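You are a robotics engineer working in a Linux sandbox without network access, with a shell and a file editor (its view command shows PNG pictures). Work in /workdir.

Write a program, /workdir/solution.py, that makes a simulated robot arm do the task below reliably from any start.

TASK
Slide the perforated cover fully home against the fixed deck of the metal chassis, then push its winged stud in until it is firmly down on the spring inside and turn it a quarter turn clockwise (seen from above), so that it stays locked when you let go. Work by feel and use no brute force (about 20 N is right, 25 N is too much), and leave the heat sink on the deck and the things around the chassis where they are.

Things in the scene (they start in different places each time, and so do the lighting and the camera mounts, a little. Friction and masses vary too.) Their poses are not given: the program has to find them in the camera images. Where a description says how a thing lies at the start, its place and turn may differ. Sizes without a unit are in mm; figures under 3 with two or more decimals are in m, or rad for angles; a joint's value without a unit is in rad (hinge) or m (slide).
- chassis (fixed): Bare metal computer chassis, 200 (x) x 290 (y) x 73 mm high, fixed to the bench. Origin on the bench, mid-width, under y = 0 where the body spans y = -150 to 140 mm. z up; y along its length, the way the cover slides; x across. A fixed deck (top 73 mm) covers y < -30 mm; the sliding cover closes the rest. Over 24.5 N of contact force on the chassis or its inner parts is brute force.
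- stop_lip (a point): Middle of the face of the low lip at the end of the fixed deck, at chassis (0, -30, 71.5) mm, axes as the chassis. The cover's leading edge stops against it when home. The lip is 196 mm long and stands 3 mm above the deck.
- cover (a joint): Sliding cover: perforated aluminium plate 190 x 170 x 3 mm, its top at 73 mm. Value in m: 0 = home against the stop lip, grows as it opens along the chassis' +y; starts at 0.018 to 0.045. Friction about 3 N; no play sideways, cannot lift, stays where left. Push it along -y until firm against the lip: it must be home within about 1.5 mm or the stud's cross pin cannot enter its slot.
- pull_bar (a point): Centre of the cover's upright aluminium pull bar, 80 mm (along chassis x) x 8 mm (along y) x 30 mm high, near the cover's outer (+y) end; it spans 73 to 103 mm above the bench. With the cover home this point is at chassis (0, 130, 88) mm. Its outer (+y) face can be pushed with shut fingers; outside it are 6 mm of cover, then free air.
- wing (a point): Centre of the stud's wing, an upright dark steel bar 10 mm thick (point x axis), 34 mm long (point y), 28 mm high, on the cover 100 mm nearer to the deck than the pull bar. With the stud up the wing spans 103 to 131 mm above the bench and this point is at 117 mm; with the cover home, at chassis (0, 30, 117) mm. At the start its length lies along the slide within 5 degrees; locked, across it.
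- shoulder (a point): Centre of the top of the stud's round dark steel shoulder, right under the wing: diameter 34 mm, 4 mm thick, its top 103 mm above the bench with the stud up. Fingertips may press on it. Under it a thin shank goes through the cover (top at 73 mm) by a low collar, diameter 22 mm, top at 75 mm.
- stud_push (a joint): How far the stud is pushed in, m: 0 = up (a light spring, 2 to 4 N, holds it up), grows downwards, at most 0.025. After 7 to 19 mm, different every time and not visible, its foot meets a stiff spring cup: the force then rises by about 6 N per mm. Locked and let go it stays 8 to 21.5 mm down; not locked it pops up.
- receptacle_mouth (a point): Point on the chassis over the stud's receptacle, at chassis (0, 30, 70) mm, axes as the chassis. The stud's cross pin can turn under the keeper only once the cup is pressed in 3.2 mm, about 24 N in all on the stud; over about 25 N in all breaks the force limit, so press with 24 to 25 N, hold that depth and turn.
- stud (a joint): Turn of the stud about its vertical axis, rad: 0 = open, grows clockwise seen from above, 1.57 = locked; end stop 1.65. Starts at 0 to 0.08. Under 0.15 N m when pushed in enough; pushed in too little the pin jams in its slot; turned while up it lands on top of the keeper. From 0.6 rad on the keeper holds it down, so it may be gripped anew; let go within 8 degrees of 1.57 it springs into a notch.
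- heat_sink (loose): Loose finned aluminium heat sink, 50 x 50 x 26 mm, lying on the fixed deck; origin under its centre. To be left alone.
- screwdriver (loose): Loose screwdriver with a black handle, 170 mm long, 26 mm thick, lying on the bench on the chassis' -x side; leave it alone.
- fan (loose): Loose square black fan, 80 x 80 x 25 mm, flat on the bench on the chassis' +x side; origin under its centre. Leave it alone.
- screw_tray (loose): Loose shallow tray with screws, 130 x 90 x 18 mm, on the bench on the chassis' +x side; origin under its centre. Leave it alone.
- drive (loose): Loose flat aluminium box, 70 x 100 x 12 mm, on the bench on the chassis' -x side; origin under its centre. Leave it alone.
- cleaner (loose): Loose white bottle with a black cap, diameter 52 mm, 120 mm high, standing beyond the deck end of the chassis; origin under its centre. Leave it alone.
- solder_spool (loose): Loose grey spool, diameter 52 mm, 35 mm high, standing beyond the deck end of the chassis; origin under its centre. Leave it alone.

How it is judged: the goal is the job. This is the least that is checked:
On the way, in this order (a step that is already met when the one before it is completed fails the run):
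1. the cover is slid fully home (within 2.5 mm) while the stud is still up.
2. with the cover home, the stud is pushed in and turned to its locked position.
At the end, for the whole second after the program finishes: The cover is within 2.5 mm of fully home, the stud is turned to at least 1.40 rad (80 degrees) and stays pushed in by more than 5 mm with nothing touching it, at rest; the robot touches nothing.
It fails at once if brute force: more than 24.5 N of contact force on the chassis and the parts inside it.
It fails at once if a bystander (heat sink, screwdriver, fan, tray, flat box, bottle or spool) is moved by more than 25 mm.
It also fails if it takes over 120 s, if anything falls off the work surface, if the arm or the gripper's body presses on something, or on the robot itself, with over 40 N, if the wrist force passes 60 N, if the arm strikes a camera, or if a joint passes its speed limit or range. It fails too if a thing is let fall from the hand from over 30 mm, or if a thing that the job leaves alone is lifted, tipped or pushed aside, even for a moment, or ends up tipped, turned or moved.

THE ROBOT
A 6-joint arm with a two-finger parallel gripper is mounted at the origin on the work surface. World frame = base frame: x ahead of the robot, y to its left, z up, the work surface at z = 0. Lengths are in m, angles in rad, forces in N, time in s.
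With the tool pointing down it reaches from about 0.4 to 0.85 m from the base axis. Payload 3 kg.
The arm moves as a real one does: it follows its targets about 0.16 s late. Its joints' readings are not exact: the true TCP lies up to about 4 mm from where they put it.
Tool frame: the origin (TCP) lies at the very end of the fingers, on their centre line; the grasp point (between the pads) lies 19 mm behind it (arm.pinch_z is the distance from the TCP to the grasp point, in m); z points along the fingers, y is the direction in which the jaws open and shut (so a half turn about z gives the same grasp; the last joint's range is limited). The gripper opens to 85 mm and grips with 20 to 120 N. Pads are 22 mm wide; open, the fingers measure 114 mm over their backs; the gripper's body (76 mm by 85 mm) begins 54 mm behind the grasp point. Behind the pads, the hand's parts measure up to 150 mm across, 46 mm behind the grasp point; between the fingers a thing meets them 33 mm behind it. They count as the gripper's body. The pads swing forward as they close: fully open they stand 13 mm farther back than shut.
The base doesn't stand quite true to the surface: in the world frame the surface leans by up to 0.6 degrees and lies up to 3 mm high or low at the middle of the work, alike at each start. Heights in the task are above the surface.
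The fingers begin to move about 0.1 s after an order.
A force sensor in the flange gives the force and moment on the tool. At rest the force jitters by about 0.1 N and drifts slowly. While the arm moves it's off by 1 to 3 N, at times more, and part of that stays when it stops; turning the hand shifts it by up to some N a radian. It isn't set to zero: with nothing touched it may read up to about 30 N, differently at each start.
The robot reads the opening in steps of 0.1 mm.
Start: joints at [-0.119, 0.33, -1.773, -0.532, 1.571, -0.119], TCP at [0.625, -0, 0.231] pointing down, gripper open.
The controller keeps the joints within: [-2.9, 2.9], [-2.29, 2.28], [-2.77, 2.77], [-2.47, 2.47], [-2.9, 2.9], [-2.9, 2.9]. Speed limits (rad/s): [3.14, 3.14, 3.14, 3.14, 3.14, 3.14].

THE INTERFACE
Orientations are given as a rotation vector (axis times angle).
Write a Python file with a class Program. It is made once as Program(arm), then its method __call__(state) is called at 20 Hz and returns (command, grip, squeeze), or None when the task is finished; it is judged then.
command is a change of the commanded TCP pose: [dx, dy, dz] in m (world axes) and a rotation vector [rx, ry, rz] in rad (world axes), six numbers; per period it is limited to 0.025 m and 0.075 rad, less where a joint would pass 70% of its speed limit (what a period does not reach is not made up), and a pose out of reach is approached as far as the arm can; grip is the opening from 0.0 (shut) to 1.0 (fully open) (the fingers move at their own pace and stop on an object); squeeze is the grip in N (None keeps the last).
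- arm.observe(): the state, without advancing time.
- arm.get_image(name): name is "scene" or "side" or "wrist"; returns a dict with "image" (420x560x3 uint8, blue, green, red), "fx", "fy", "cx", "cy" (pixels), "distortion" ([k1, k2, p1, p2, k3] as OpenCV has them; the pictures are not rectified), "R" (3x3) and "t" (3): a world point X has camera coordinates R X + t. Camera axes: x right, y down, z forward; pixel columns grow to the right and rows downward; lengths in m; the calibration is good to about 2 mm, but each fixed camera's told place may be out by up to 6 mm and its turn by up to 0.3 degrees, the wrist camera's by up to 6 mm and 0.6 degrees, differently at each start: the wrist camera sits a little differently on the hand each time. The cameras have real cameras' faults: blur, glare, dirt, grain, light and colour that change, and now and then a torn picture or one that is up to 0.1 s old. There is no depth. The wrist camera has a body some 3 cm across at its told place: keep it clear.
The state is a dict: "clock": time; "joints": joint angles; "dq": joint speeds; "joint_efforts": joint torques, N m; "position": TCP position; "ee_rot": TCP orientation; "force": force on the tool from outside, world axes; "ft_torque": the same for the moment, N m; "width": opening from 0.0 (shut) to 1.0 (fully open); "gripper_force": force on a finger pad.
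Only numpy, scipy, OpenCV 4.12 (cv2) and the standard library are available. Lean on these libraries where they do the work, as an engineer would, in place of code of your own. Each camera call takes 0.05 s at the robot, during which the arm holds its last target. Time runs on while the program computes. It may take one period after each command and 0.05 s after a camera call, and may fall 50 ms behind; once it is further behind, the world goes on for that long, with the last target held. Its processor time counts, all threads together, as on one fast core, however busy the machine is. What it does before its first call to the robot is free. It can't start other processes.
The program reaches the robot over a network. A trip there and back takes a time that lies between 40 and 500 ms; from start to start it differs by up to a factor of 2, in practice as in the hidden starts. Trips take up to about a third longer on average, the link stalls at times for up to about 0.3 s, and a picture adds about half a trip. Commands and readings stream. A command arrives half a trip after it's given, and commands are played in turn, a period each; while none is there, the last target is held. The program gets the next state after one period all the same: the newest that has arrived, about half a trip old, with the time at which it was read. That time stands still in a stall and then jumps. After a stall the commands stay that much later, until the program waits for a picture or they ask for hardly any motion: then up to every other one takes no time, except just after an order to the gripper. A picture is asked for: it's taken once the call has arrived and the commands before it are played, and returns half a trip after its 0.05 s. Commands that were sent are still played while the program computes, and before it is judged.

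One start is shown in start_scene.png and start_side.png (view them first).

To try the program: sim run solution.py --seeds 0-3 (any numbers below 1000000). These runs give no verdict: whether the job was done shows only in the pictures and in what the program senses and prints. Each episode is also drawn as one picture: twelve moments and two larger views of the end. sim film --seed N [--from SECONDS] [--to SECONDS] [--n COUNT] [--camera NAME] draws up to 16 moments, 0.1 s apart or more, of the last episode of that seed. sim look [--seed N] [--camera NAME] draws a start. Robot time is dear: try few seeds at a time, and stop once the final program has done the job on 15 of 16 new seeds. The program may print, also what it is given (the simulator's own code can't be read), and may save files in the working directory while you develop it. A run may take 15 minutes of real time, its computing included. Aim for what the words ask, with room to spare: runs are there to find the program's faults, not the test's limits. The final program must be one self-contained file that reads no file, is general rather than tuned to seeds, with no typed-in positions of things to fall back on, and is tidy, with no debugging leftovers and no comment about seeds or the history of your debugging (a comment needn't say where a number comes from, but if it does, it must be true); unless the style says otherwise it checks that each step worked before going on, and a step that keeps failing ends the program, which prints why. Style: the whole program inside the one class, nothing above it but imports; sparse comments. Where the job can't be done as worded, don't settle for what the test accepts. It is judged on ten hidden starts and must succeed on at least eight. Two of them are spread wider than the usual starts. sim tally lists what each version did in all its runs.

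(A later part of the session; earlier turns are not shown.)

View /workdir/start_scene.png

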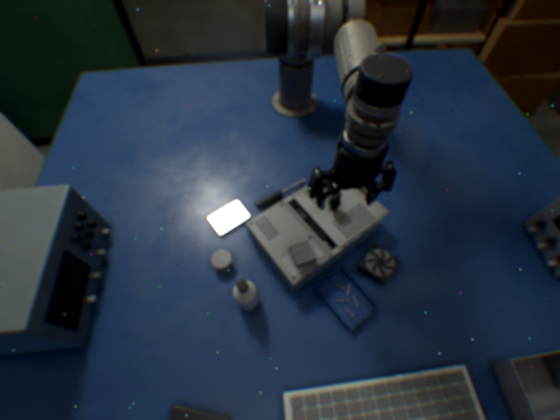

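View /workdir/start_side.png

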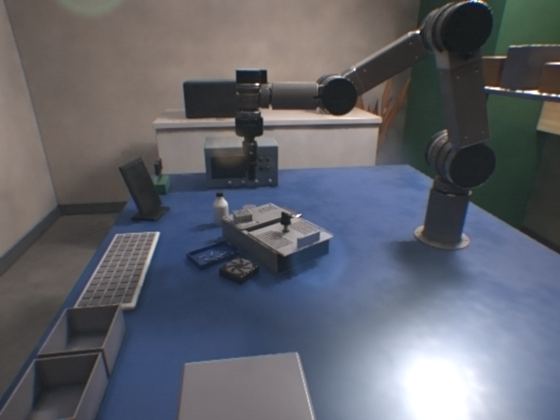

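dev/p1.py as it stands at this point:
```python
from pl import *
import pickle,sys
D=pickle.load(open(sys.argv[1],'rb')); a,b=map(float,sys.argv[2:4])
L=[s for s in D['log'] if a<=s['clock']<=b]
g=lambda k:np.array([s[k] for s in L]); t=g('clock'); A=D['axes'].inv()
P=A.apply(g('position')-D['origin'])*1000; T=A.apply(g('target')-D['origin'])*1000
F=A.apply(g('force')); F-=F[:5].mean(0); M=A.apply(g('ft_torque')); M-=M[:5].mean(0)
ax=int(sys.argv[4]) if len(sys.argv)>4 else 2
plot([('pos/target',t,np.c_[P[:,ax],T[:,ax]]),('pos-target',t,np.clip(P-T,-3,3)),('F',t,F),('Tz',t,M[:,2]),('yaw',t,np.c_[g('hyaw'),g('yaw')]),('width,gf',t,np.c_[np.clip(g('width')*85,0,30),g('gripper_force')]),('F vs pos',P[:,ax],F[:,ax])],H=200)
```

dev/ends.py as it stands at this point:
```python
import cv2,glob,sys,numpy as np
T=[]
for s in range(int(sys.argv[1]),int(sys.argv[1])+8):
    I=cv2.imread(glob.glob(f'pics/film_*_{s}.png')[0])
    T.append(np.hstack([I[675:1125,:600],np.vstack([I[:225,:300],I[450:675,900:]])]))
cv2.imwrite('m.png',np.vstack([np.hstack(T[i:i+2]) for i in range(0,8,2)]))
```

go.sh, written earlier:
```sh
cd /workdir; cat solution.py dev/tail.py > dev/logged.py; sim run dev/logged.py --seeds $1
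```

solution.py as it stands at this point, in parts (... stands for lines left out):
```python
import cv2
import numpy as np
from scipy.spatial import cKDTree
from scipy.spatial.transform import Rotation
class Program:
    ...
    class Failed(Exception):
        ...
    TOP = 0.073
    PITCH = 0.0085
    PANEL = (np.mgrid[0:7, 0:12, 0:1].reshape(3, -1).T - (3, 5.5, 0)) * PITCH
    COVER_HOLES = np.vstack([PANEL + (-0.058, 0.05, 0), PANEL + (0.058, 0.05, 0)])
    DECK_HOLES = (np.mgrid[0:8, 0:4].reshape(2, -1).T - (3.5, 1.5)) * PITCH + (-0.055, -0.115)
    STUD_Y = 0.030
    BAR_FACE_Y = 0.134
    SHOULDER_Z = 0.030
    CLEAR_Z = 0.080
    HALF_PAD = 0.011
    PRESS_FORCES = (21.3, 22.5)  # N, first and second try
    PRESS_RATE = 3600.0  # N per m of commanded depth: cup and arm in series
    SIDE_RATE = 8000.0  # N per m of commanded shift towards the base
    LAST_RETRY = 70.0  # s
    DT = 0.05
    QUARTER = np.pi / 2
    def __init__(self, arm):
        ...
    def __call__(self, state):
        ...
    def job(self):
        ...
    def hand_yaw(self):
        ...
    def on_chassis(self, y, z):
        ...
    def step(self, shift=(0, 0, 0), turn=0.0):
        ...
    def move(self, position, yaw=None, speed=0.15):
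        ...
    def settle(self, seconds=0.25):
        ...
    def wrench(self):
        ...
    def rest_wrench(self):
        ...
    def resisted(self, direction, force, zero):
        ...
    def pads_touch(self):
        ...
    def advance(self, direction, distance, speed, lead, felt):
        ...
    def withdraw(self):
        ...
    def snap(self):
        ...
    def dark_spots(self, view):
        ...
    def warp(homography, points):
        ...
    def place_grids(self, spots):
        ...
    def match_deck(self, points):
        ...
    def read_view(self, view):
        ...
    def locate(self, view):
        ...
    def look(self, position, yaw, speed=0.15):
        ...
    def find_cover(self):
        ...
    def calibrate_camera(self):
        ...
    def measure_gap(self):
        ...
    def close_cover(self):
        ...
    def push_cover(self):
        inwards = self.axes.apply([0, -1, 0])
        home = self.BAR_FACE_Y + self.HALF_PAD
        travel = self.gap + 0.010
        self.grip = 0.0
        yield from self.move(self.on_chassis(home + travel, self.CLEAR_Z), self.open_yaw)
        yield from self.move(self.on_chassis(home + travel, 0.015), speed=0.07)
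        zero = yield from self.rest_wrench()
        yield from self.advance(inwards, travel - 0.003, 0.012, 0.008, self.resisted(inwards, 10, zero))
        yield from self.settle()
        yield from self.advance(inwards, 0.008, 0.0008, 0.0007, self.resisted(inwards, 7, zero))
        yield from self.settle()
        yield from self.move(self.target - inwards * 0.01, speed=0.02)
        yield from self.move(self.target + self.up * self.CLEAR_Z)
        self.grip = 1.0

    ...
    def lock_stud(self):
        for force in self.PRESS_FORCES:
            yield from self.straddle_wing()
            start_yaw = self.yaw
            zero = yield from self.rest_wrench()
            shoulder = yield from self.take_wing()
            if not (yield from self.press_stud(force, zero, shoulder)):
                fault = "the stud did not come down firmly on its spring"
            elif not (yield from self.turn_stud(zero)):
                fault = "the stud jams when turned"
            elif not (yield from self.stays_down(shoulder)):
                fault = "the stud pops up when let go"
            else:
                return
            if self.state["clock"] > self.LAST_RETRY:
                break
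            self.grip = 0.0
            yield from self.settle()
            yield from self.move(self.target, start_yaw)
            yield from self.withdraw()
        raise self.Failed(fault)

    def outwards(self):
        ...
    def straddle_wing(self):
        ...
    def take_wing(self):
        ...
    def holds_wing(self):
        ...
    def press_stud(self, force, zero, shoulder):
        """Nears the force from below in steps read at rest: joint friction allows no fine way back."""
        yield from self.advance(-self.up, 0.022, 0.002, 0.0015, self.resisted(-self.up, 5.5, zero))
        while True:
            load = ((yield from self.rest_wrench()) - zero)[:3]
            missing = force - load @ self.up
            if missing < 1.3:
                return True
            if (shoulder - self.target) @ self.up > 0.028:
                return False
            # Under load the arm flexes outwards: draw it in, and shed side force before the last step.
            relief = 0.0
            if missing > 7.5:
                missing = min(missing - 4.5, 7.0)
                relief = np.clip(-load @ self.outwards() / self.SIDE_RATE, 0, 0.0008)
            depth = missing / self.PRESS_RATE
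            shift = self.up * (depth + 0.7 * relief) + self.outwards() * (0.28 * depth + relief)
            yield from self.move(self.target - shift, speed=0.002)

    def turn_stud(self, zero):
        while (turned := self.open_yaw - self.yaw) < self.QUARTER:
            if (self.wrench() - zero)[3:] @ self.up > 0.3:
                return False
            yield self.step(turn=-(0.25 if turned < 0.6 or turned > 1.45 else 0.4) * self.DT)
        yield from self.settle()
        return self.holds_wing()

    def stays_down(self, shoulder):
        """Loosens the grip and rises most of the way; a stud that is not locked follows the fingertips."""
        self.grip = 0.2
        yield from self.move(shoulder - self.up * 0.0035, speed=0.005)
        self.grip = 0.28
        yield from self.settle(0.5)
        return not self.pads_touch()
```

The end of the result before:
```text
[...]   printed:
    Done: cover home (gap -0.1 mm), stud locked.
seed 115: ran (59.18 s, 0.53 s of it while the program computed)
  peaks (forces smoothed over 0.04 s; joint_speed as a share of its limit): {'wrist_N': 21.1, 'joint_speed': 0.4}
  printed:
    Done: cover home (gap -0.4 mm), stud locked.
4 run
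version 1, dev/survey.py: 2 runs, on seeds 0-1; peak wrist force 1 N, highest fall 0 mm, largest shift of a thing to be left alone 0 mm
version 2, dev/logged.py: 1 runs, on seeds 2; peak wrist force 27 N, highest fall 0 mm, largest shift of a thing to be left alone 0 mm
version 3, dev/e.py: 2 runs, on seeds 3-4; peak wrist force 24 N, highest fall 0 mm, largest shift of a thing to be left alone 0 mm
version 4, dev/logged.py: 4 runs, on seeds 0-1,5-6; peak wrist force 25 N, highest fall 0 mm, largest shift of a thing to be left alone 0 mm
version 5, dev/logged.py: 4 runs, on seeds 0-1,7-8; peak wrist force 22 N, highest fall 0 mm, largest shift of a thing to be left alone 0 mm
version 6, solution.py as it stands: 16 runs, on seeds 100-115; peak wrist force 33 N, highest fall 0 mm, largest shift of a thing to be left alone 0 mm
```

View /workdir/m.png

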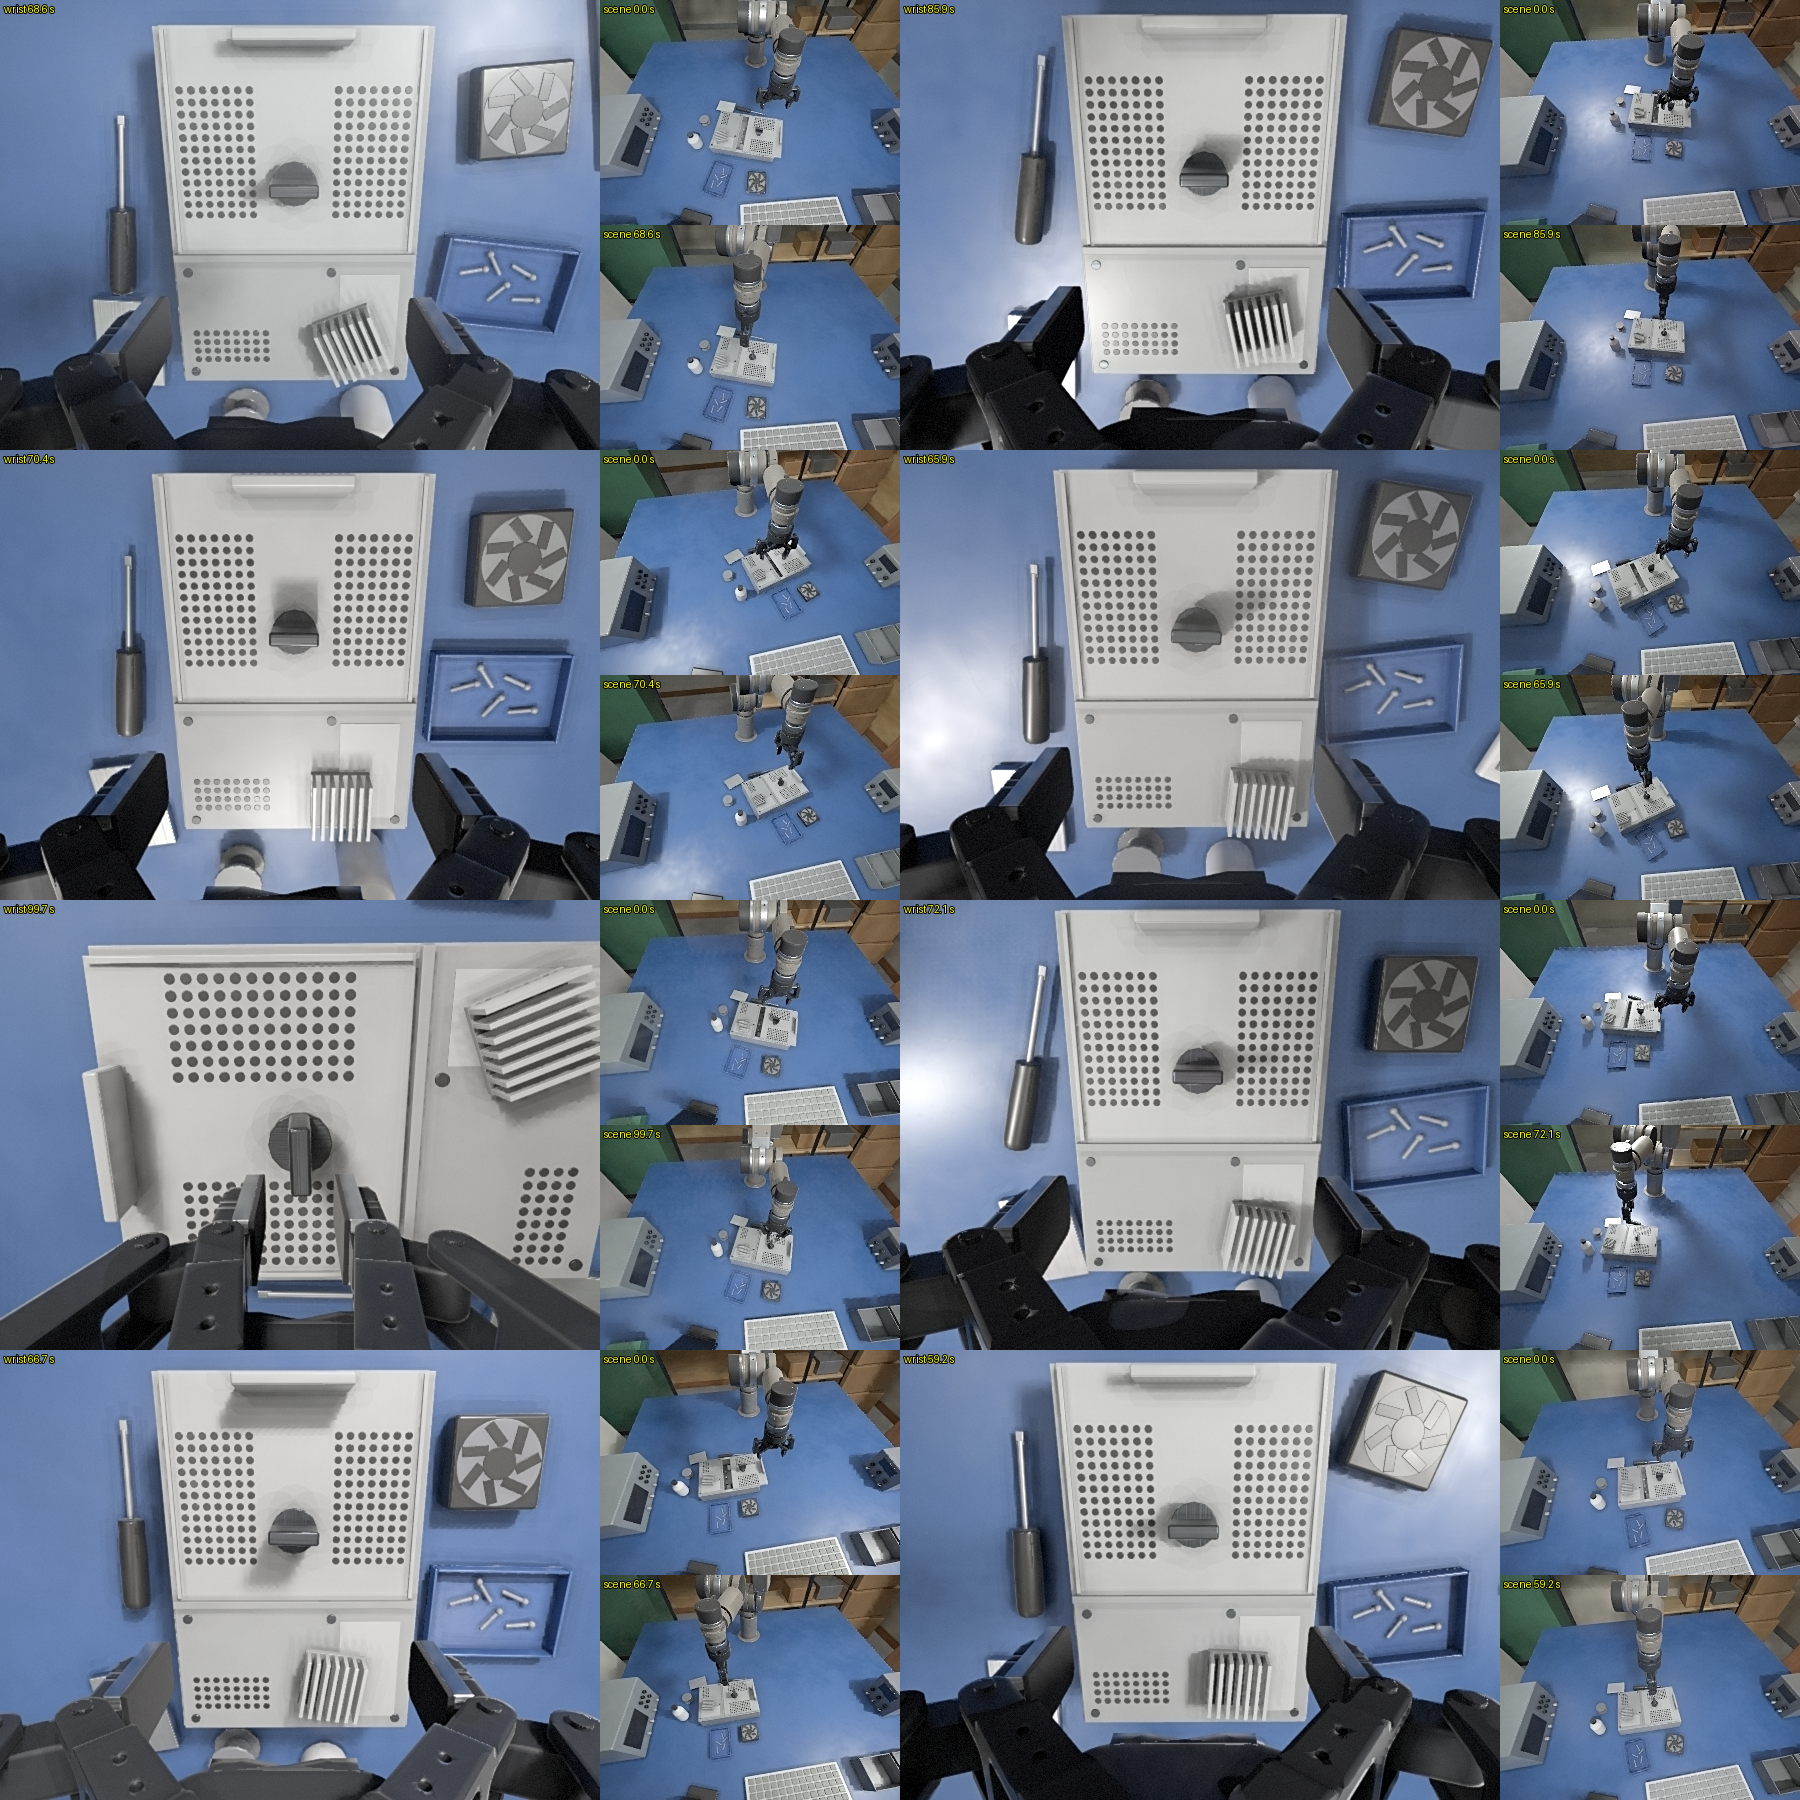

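```bash
cd /workdir; sim film --seed 112 --from 20 --to 65 --n 16 --camera wrist; sim film --seed 109 --from 2 --to 77 --n 16 --camera wrist; ls -t pics | head -3
```

```text
picture: /workdir/pics/part_0_112.png
picture: /workdir/pics/part_1_109.png
part_1_109.png
part_0_112.png
film_29_115.png
```

View /workdir/pics/part_0_112.png

View /workdir/pics/part_1_109.png

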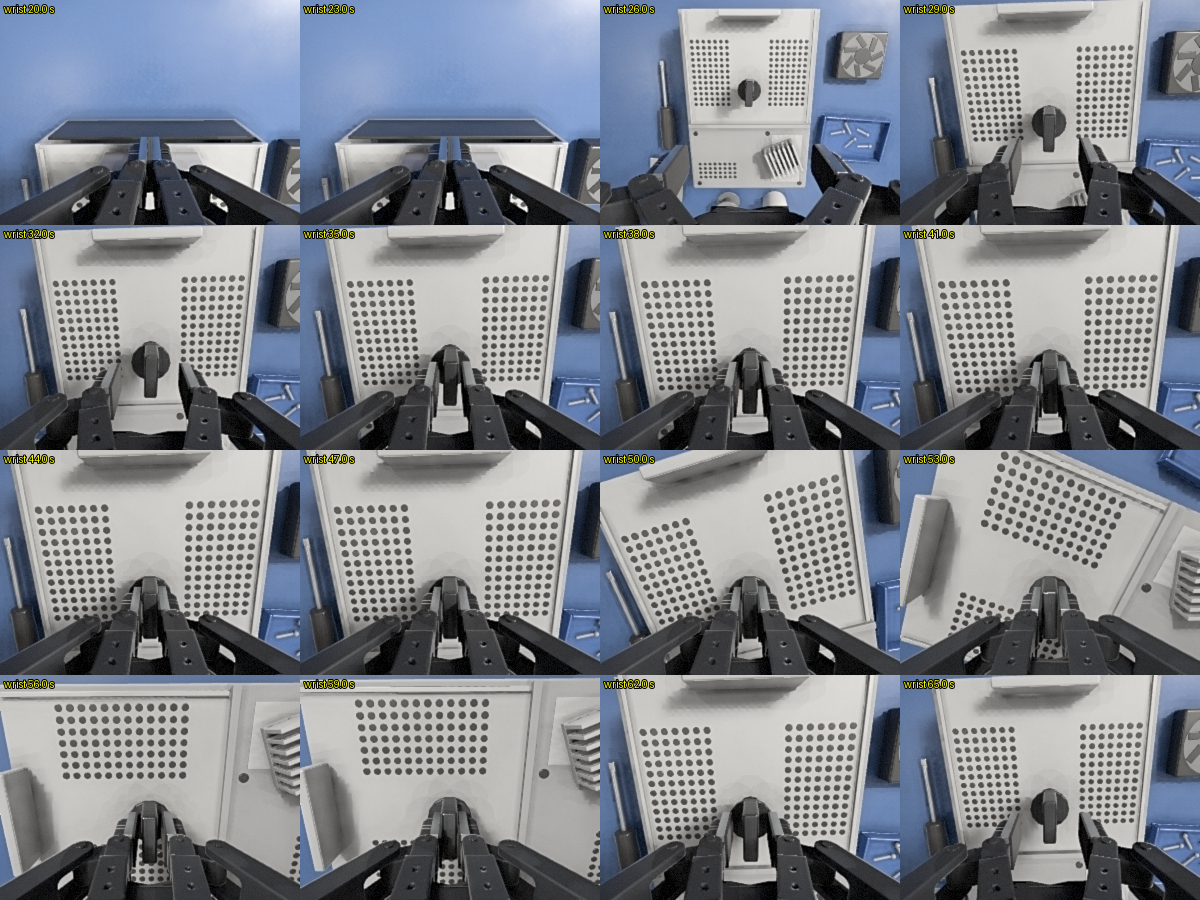

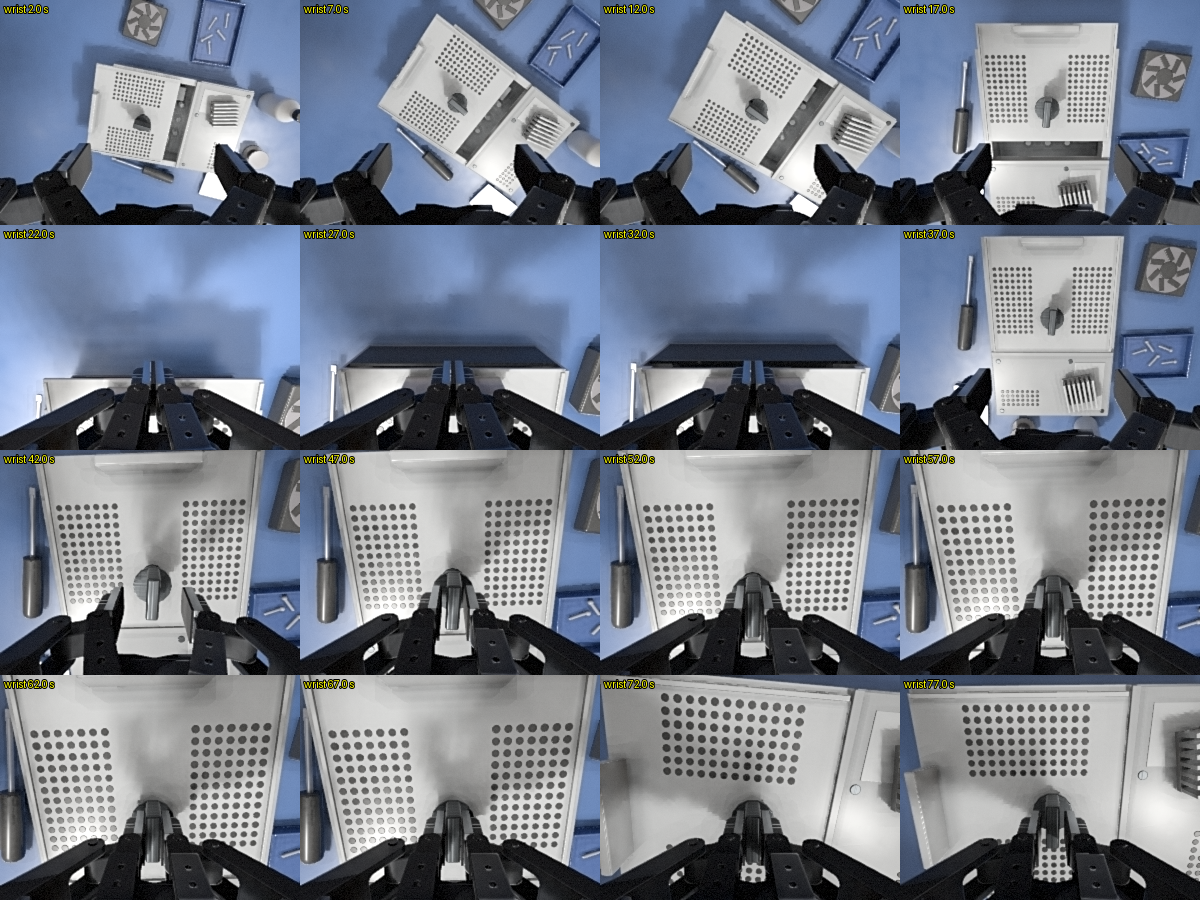

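```bash
cd /workdir; bash dev/go.sh 112; f=$(ls -t data/run_* | head -1); python3 dev/p1.py $f 34 99
```

View /workdir/m.png

```text
seed 112: ran (99.67 s, 0.43 s of it while the program computed)
  peaks (forces smoothed over 0.04 s; joint_speed as a share of its limit): {'wrist_N': 33.18, 'joint_speed': 0.4}
  printed:
      gap 26.19  gap 26.17  gap 26.17  gap 26.17  push peak 12.6  gap -0.16
      shoulder at [-0.255  0.051 -0.283]
      t=44.0 [-1.   0.7 10. ] depth 9.36
      t=46.4 [-1.2  0.5 16.1] depth 10.58
      t=48.5 [-1.9  0.3 20.5] depth 11.46
      turn True Fz 19.4..21.0 Tz 0.122
    
      shoulder at [-0.218  0.044 -0.557]
      t=78.6 [-1.2 -4.6  9.8] depth 8.53
      t=81.0 [-1.6 -4.5 15. ] depth 9.75
      t=83.4 [-2.1 -3.8 20.8] depth 11.06
      t=85.1 [-1.6 -4.  20. ] depth 11.01
      t=86.7 [-6.2 -3.3 24.3] depth 11.77
      turn True Fz 23.4..25.0 Tz 0.090
    Stopped: the stud pops up when let go.
    data/run_17004725.pkl delay 0.633350000000001
seed 112 drawn, picture: /workdir/pics/film_30_112.png
1 run
```

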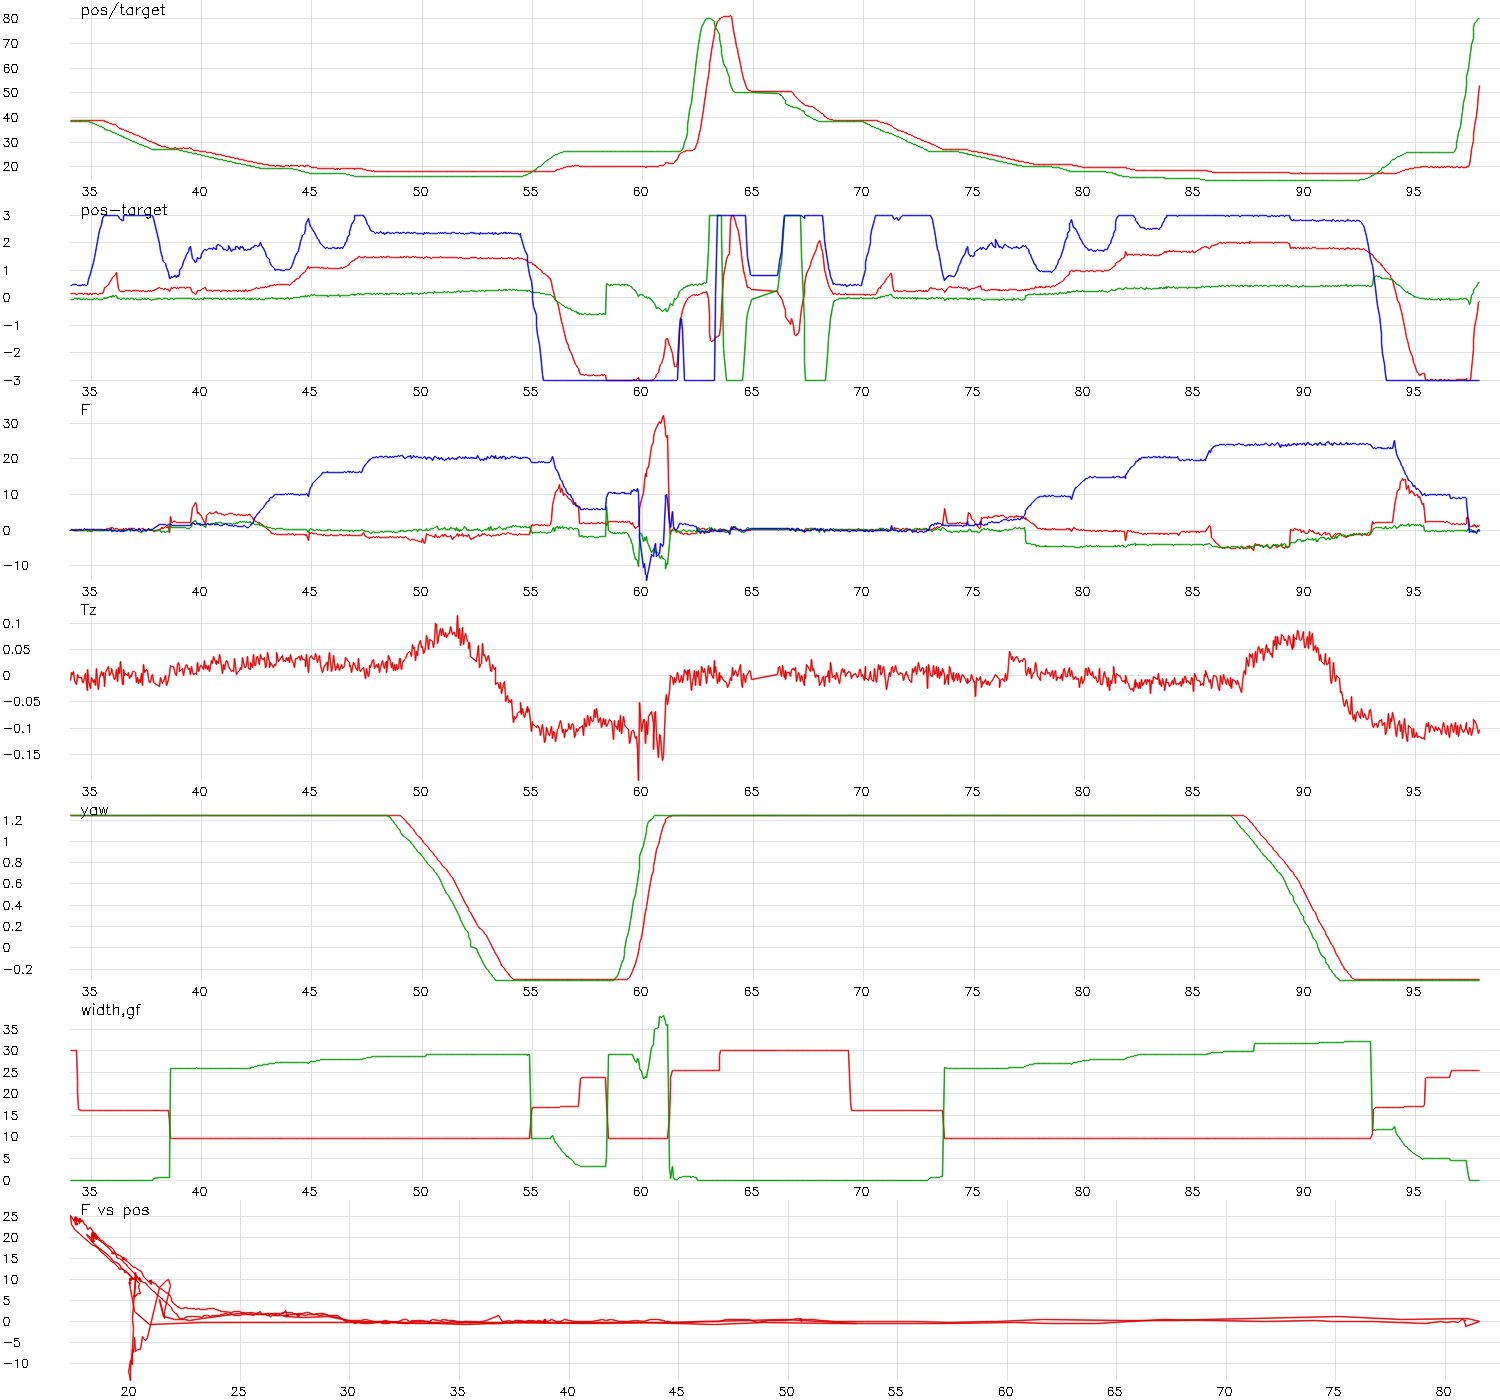

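```bash
cd /workdir; python3 - <<'E'
s=open('solution.py').read()
def rep(a,b):
    global s
    assert s.count(a)==1,a
    s=s.replace(a,b)
rep('''            elif not (yield from self.stays_down(shoulder)):
                fault = "the stud pops up when let go"
            else:
                return
''','''            else:
                yield from self.release_stud(shoulder)
                return
''')
rep('''            self.grip = 0.0
            yield from self.settle()
            yield from self.move(self.target, start_yaw)
''','''            yield from self.move(self.target, start_yaw)
''')
rep('missing < 1.3','missing < 2.0')
s=s[:s.index('    def stays_down')]+'''    def release_stud(self, shoulder):
        """Loosens the grip and rises; a stud that is not locked follows the fingertips all the way up."""
        self.grip = 0.2
        following, depth = True, (shoulder - self.state["position"]) @ self.up
        for command in self.move(shoulder + self.up * 0.015, speed=0.005):
            yield command
            following = following and self.pads_touch()
            if following:
                depth = (shoulder - self.state["position"]) @ self.up
            else:
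                self.grip = 0.3
        if depth < 0.005:
            raise self.Failed("the stud pops up when let go")
'''
open('solution.py','w').write(s)
E
bash dev/go.sh 112; f=$(ls -t data/run_* | head -1); python3 dev/p1.py $f 34 63
```

View /workdir/m.png

```text
seed 112: ran (67.15 s, 0.6 s of it while the program computed)
  peaks (forces smoothed over 0.04 s; joint_speed as a share of its limit): {'wrist_N': 20.75, 'joint_speed': 0.4}
  printed:
      gap 26.19  gap 26.17  gap 26.17  gap 26.17  push peak 12.6  gap -0.16
      shoulder at [-0.255  0.051 -0.283]
      t=44.0 [-1.   0.7 10. ] depth 9.36
      t=46.4 [-1.2  0.5 16.1] depth 10.58
      t=48.5 [-1.9  0.3 20.5] depth 11.46
      turn True Fz 19.4..21.0 Tz 0.122
      gap -0.18Done: cover home (gap -0.2 mm), stud locked.
    data/run_17234692.pkl delay 0.6375000000000011
seed 112 drawn, picture: /workdir/pics/film_31_112.png
1 run
```

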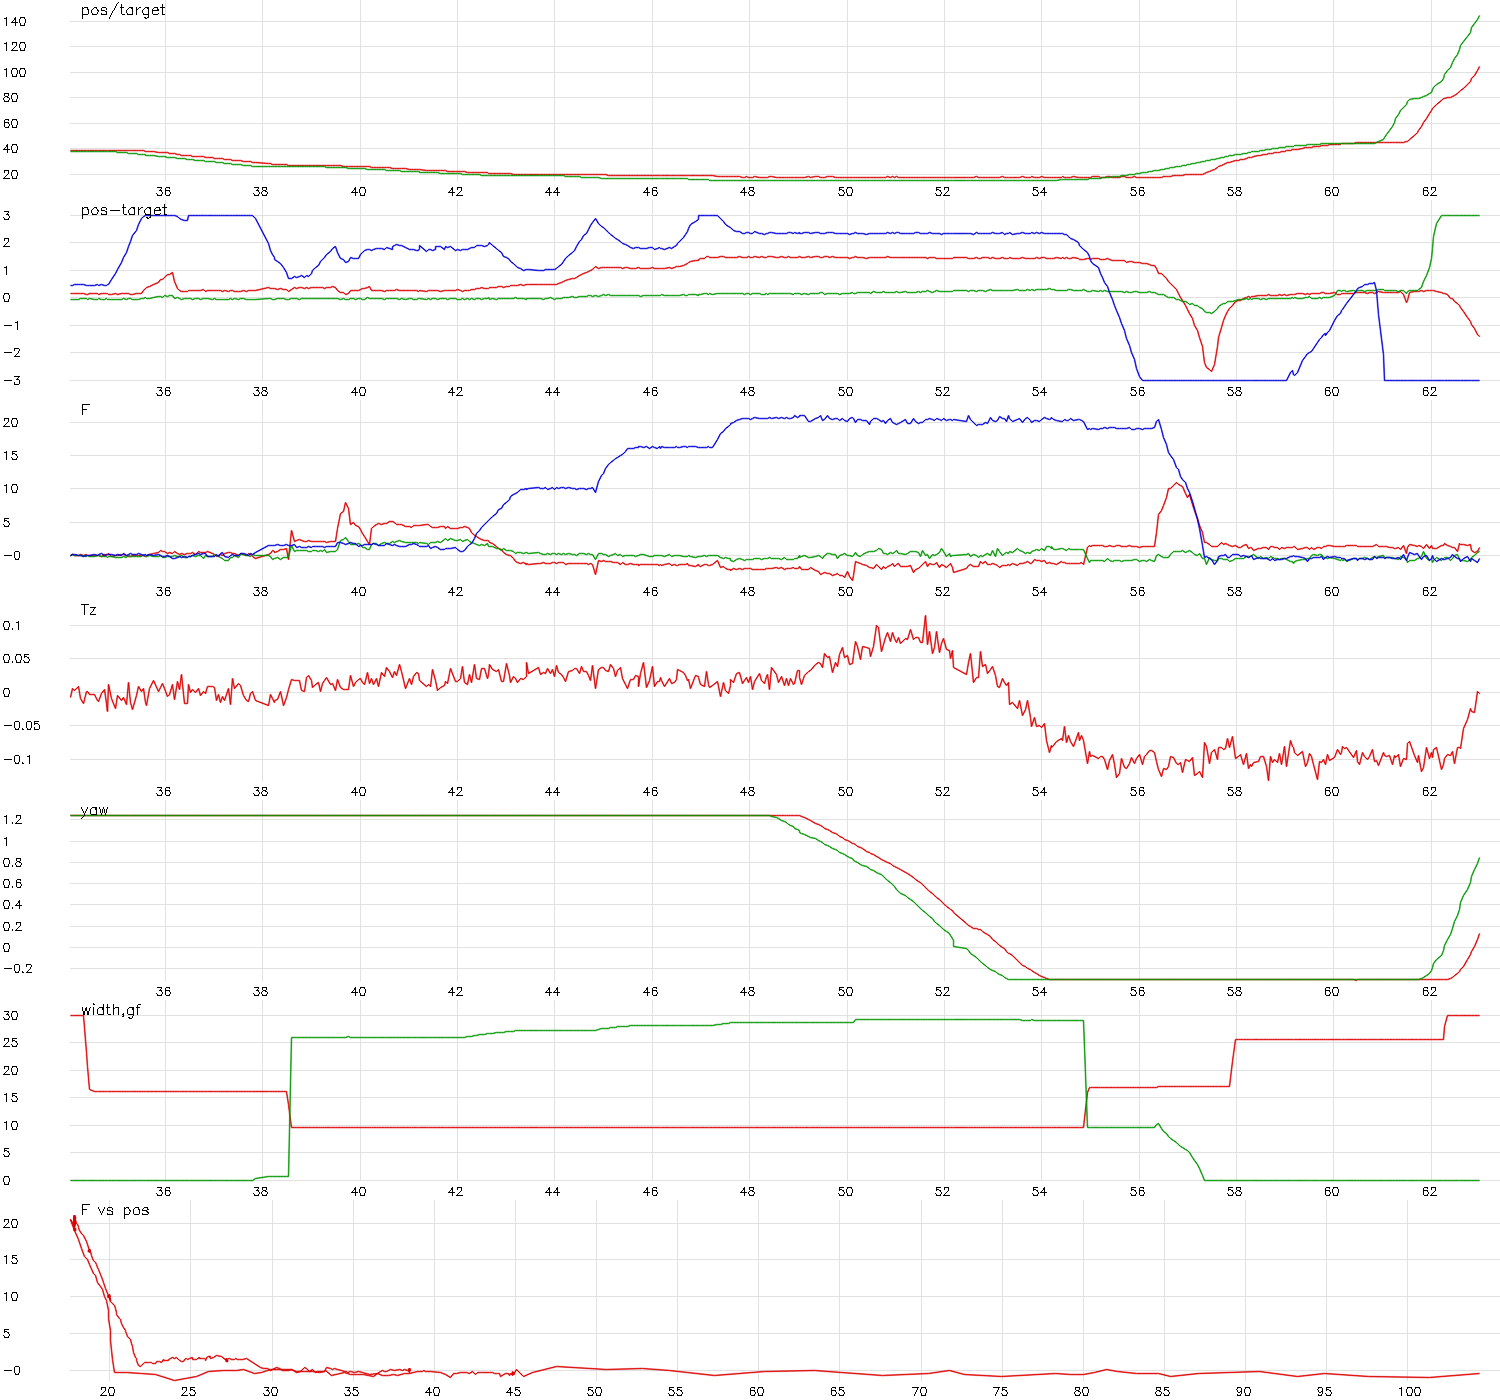

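```bash
cd /workdir; for r in 200-203 204-207; do sim run solution.py --seeds $r | grep -v -e drawn -e printed: | tee out.txt; grep -q -e Stopped -e stopped out.txt && break; done; python3 dev/ends.py 200
```

View /workdir/m.png

```text
seed 200: ran (67.26 s, 0.56 s of it while the program computed)
  peaks (forces smoothed over 0.04 s; joint_speed as a share of its limit): {'wrist_N': 21.85, 'joint_speed': 0.39}
    Done: cover home (gap 0.1 mm), stud locked.
seed 201: ran (68.78 s, 0.95 s of it while the program computed)
  peaks (forces smoothed over 0.04 s; joint_speed as a share of its limit): {'wrist_N': 23.88, 'joint_speed': 0.4}
    Done: cover home (gap 0.2 mm), stud locked.
seed 202: ran (65.18 s, 0.54 s of it while the program computed)
  peaks (forces smoothed over 0.04 s; joint_speed as a share of its limit): {'wrist_N': 21.15, 'joint_speed': 0.4}
    Done: cover home (gap -0.1 mm), stud locked.
seed 203: ran (83.35 s, 0.47 s of it while the program computed)
  peaks (forces smoothed over 0.04 s; joint_speed as a share of its limit): {'wrist_N': 22.62, 'joint_speed': 0.4}
    Stopped: the stud jams when turned.
4 run
Traceback (most recent call last):
  File "/workdir/dev/ends.py", line 4, in <module>
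    I=cv2.imread(glob.glob(f'pics/film_*_{s}.png')[0])
                 ~~~~~~~~~~~~~~~~~~~~~~~~~~~~~~~~~^^^
IndexError: list index out of range
```

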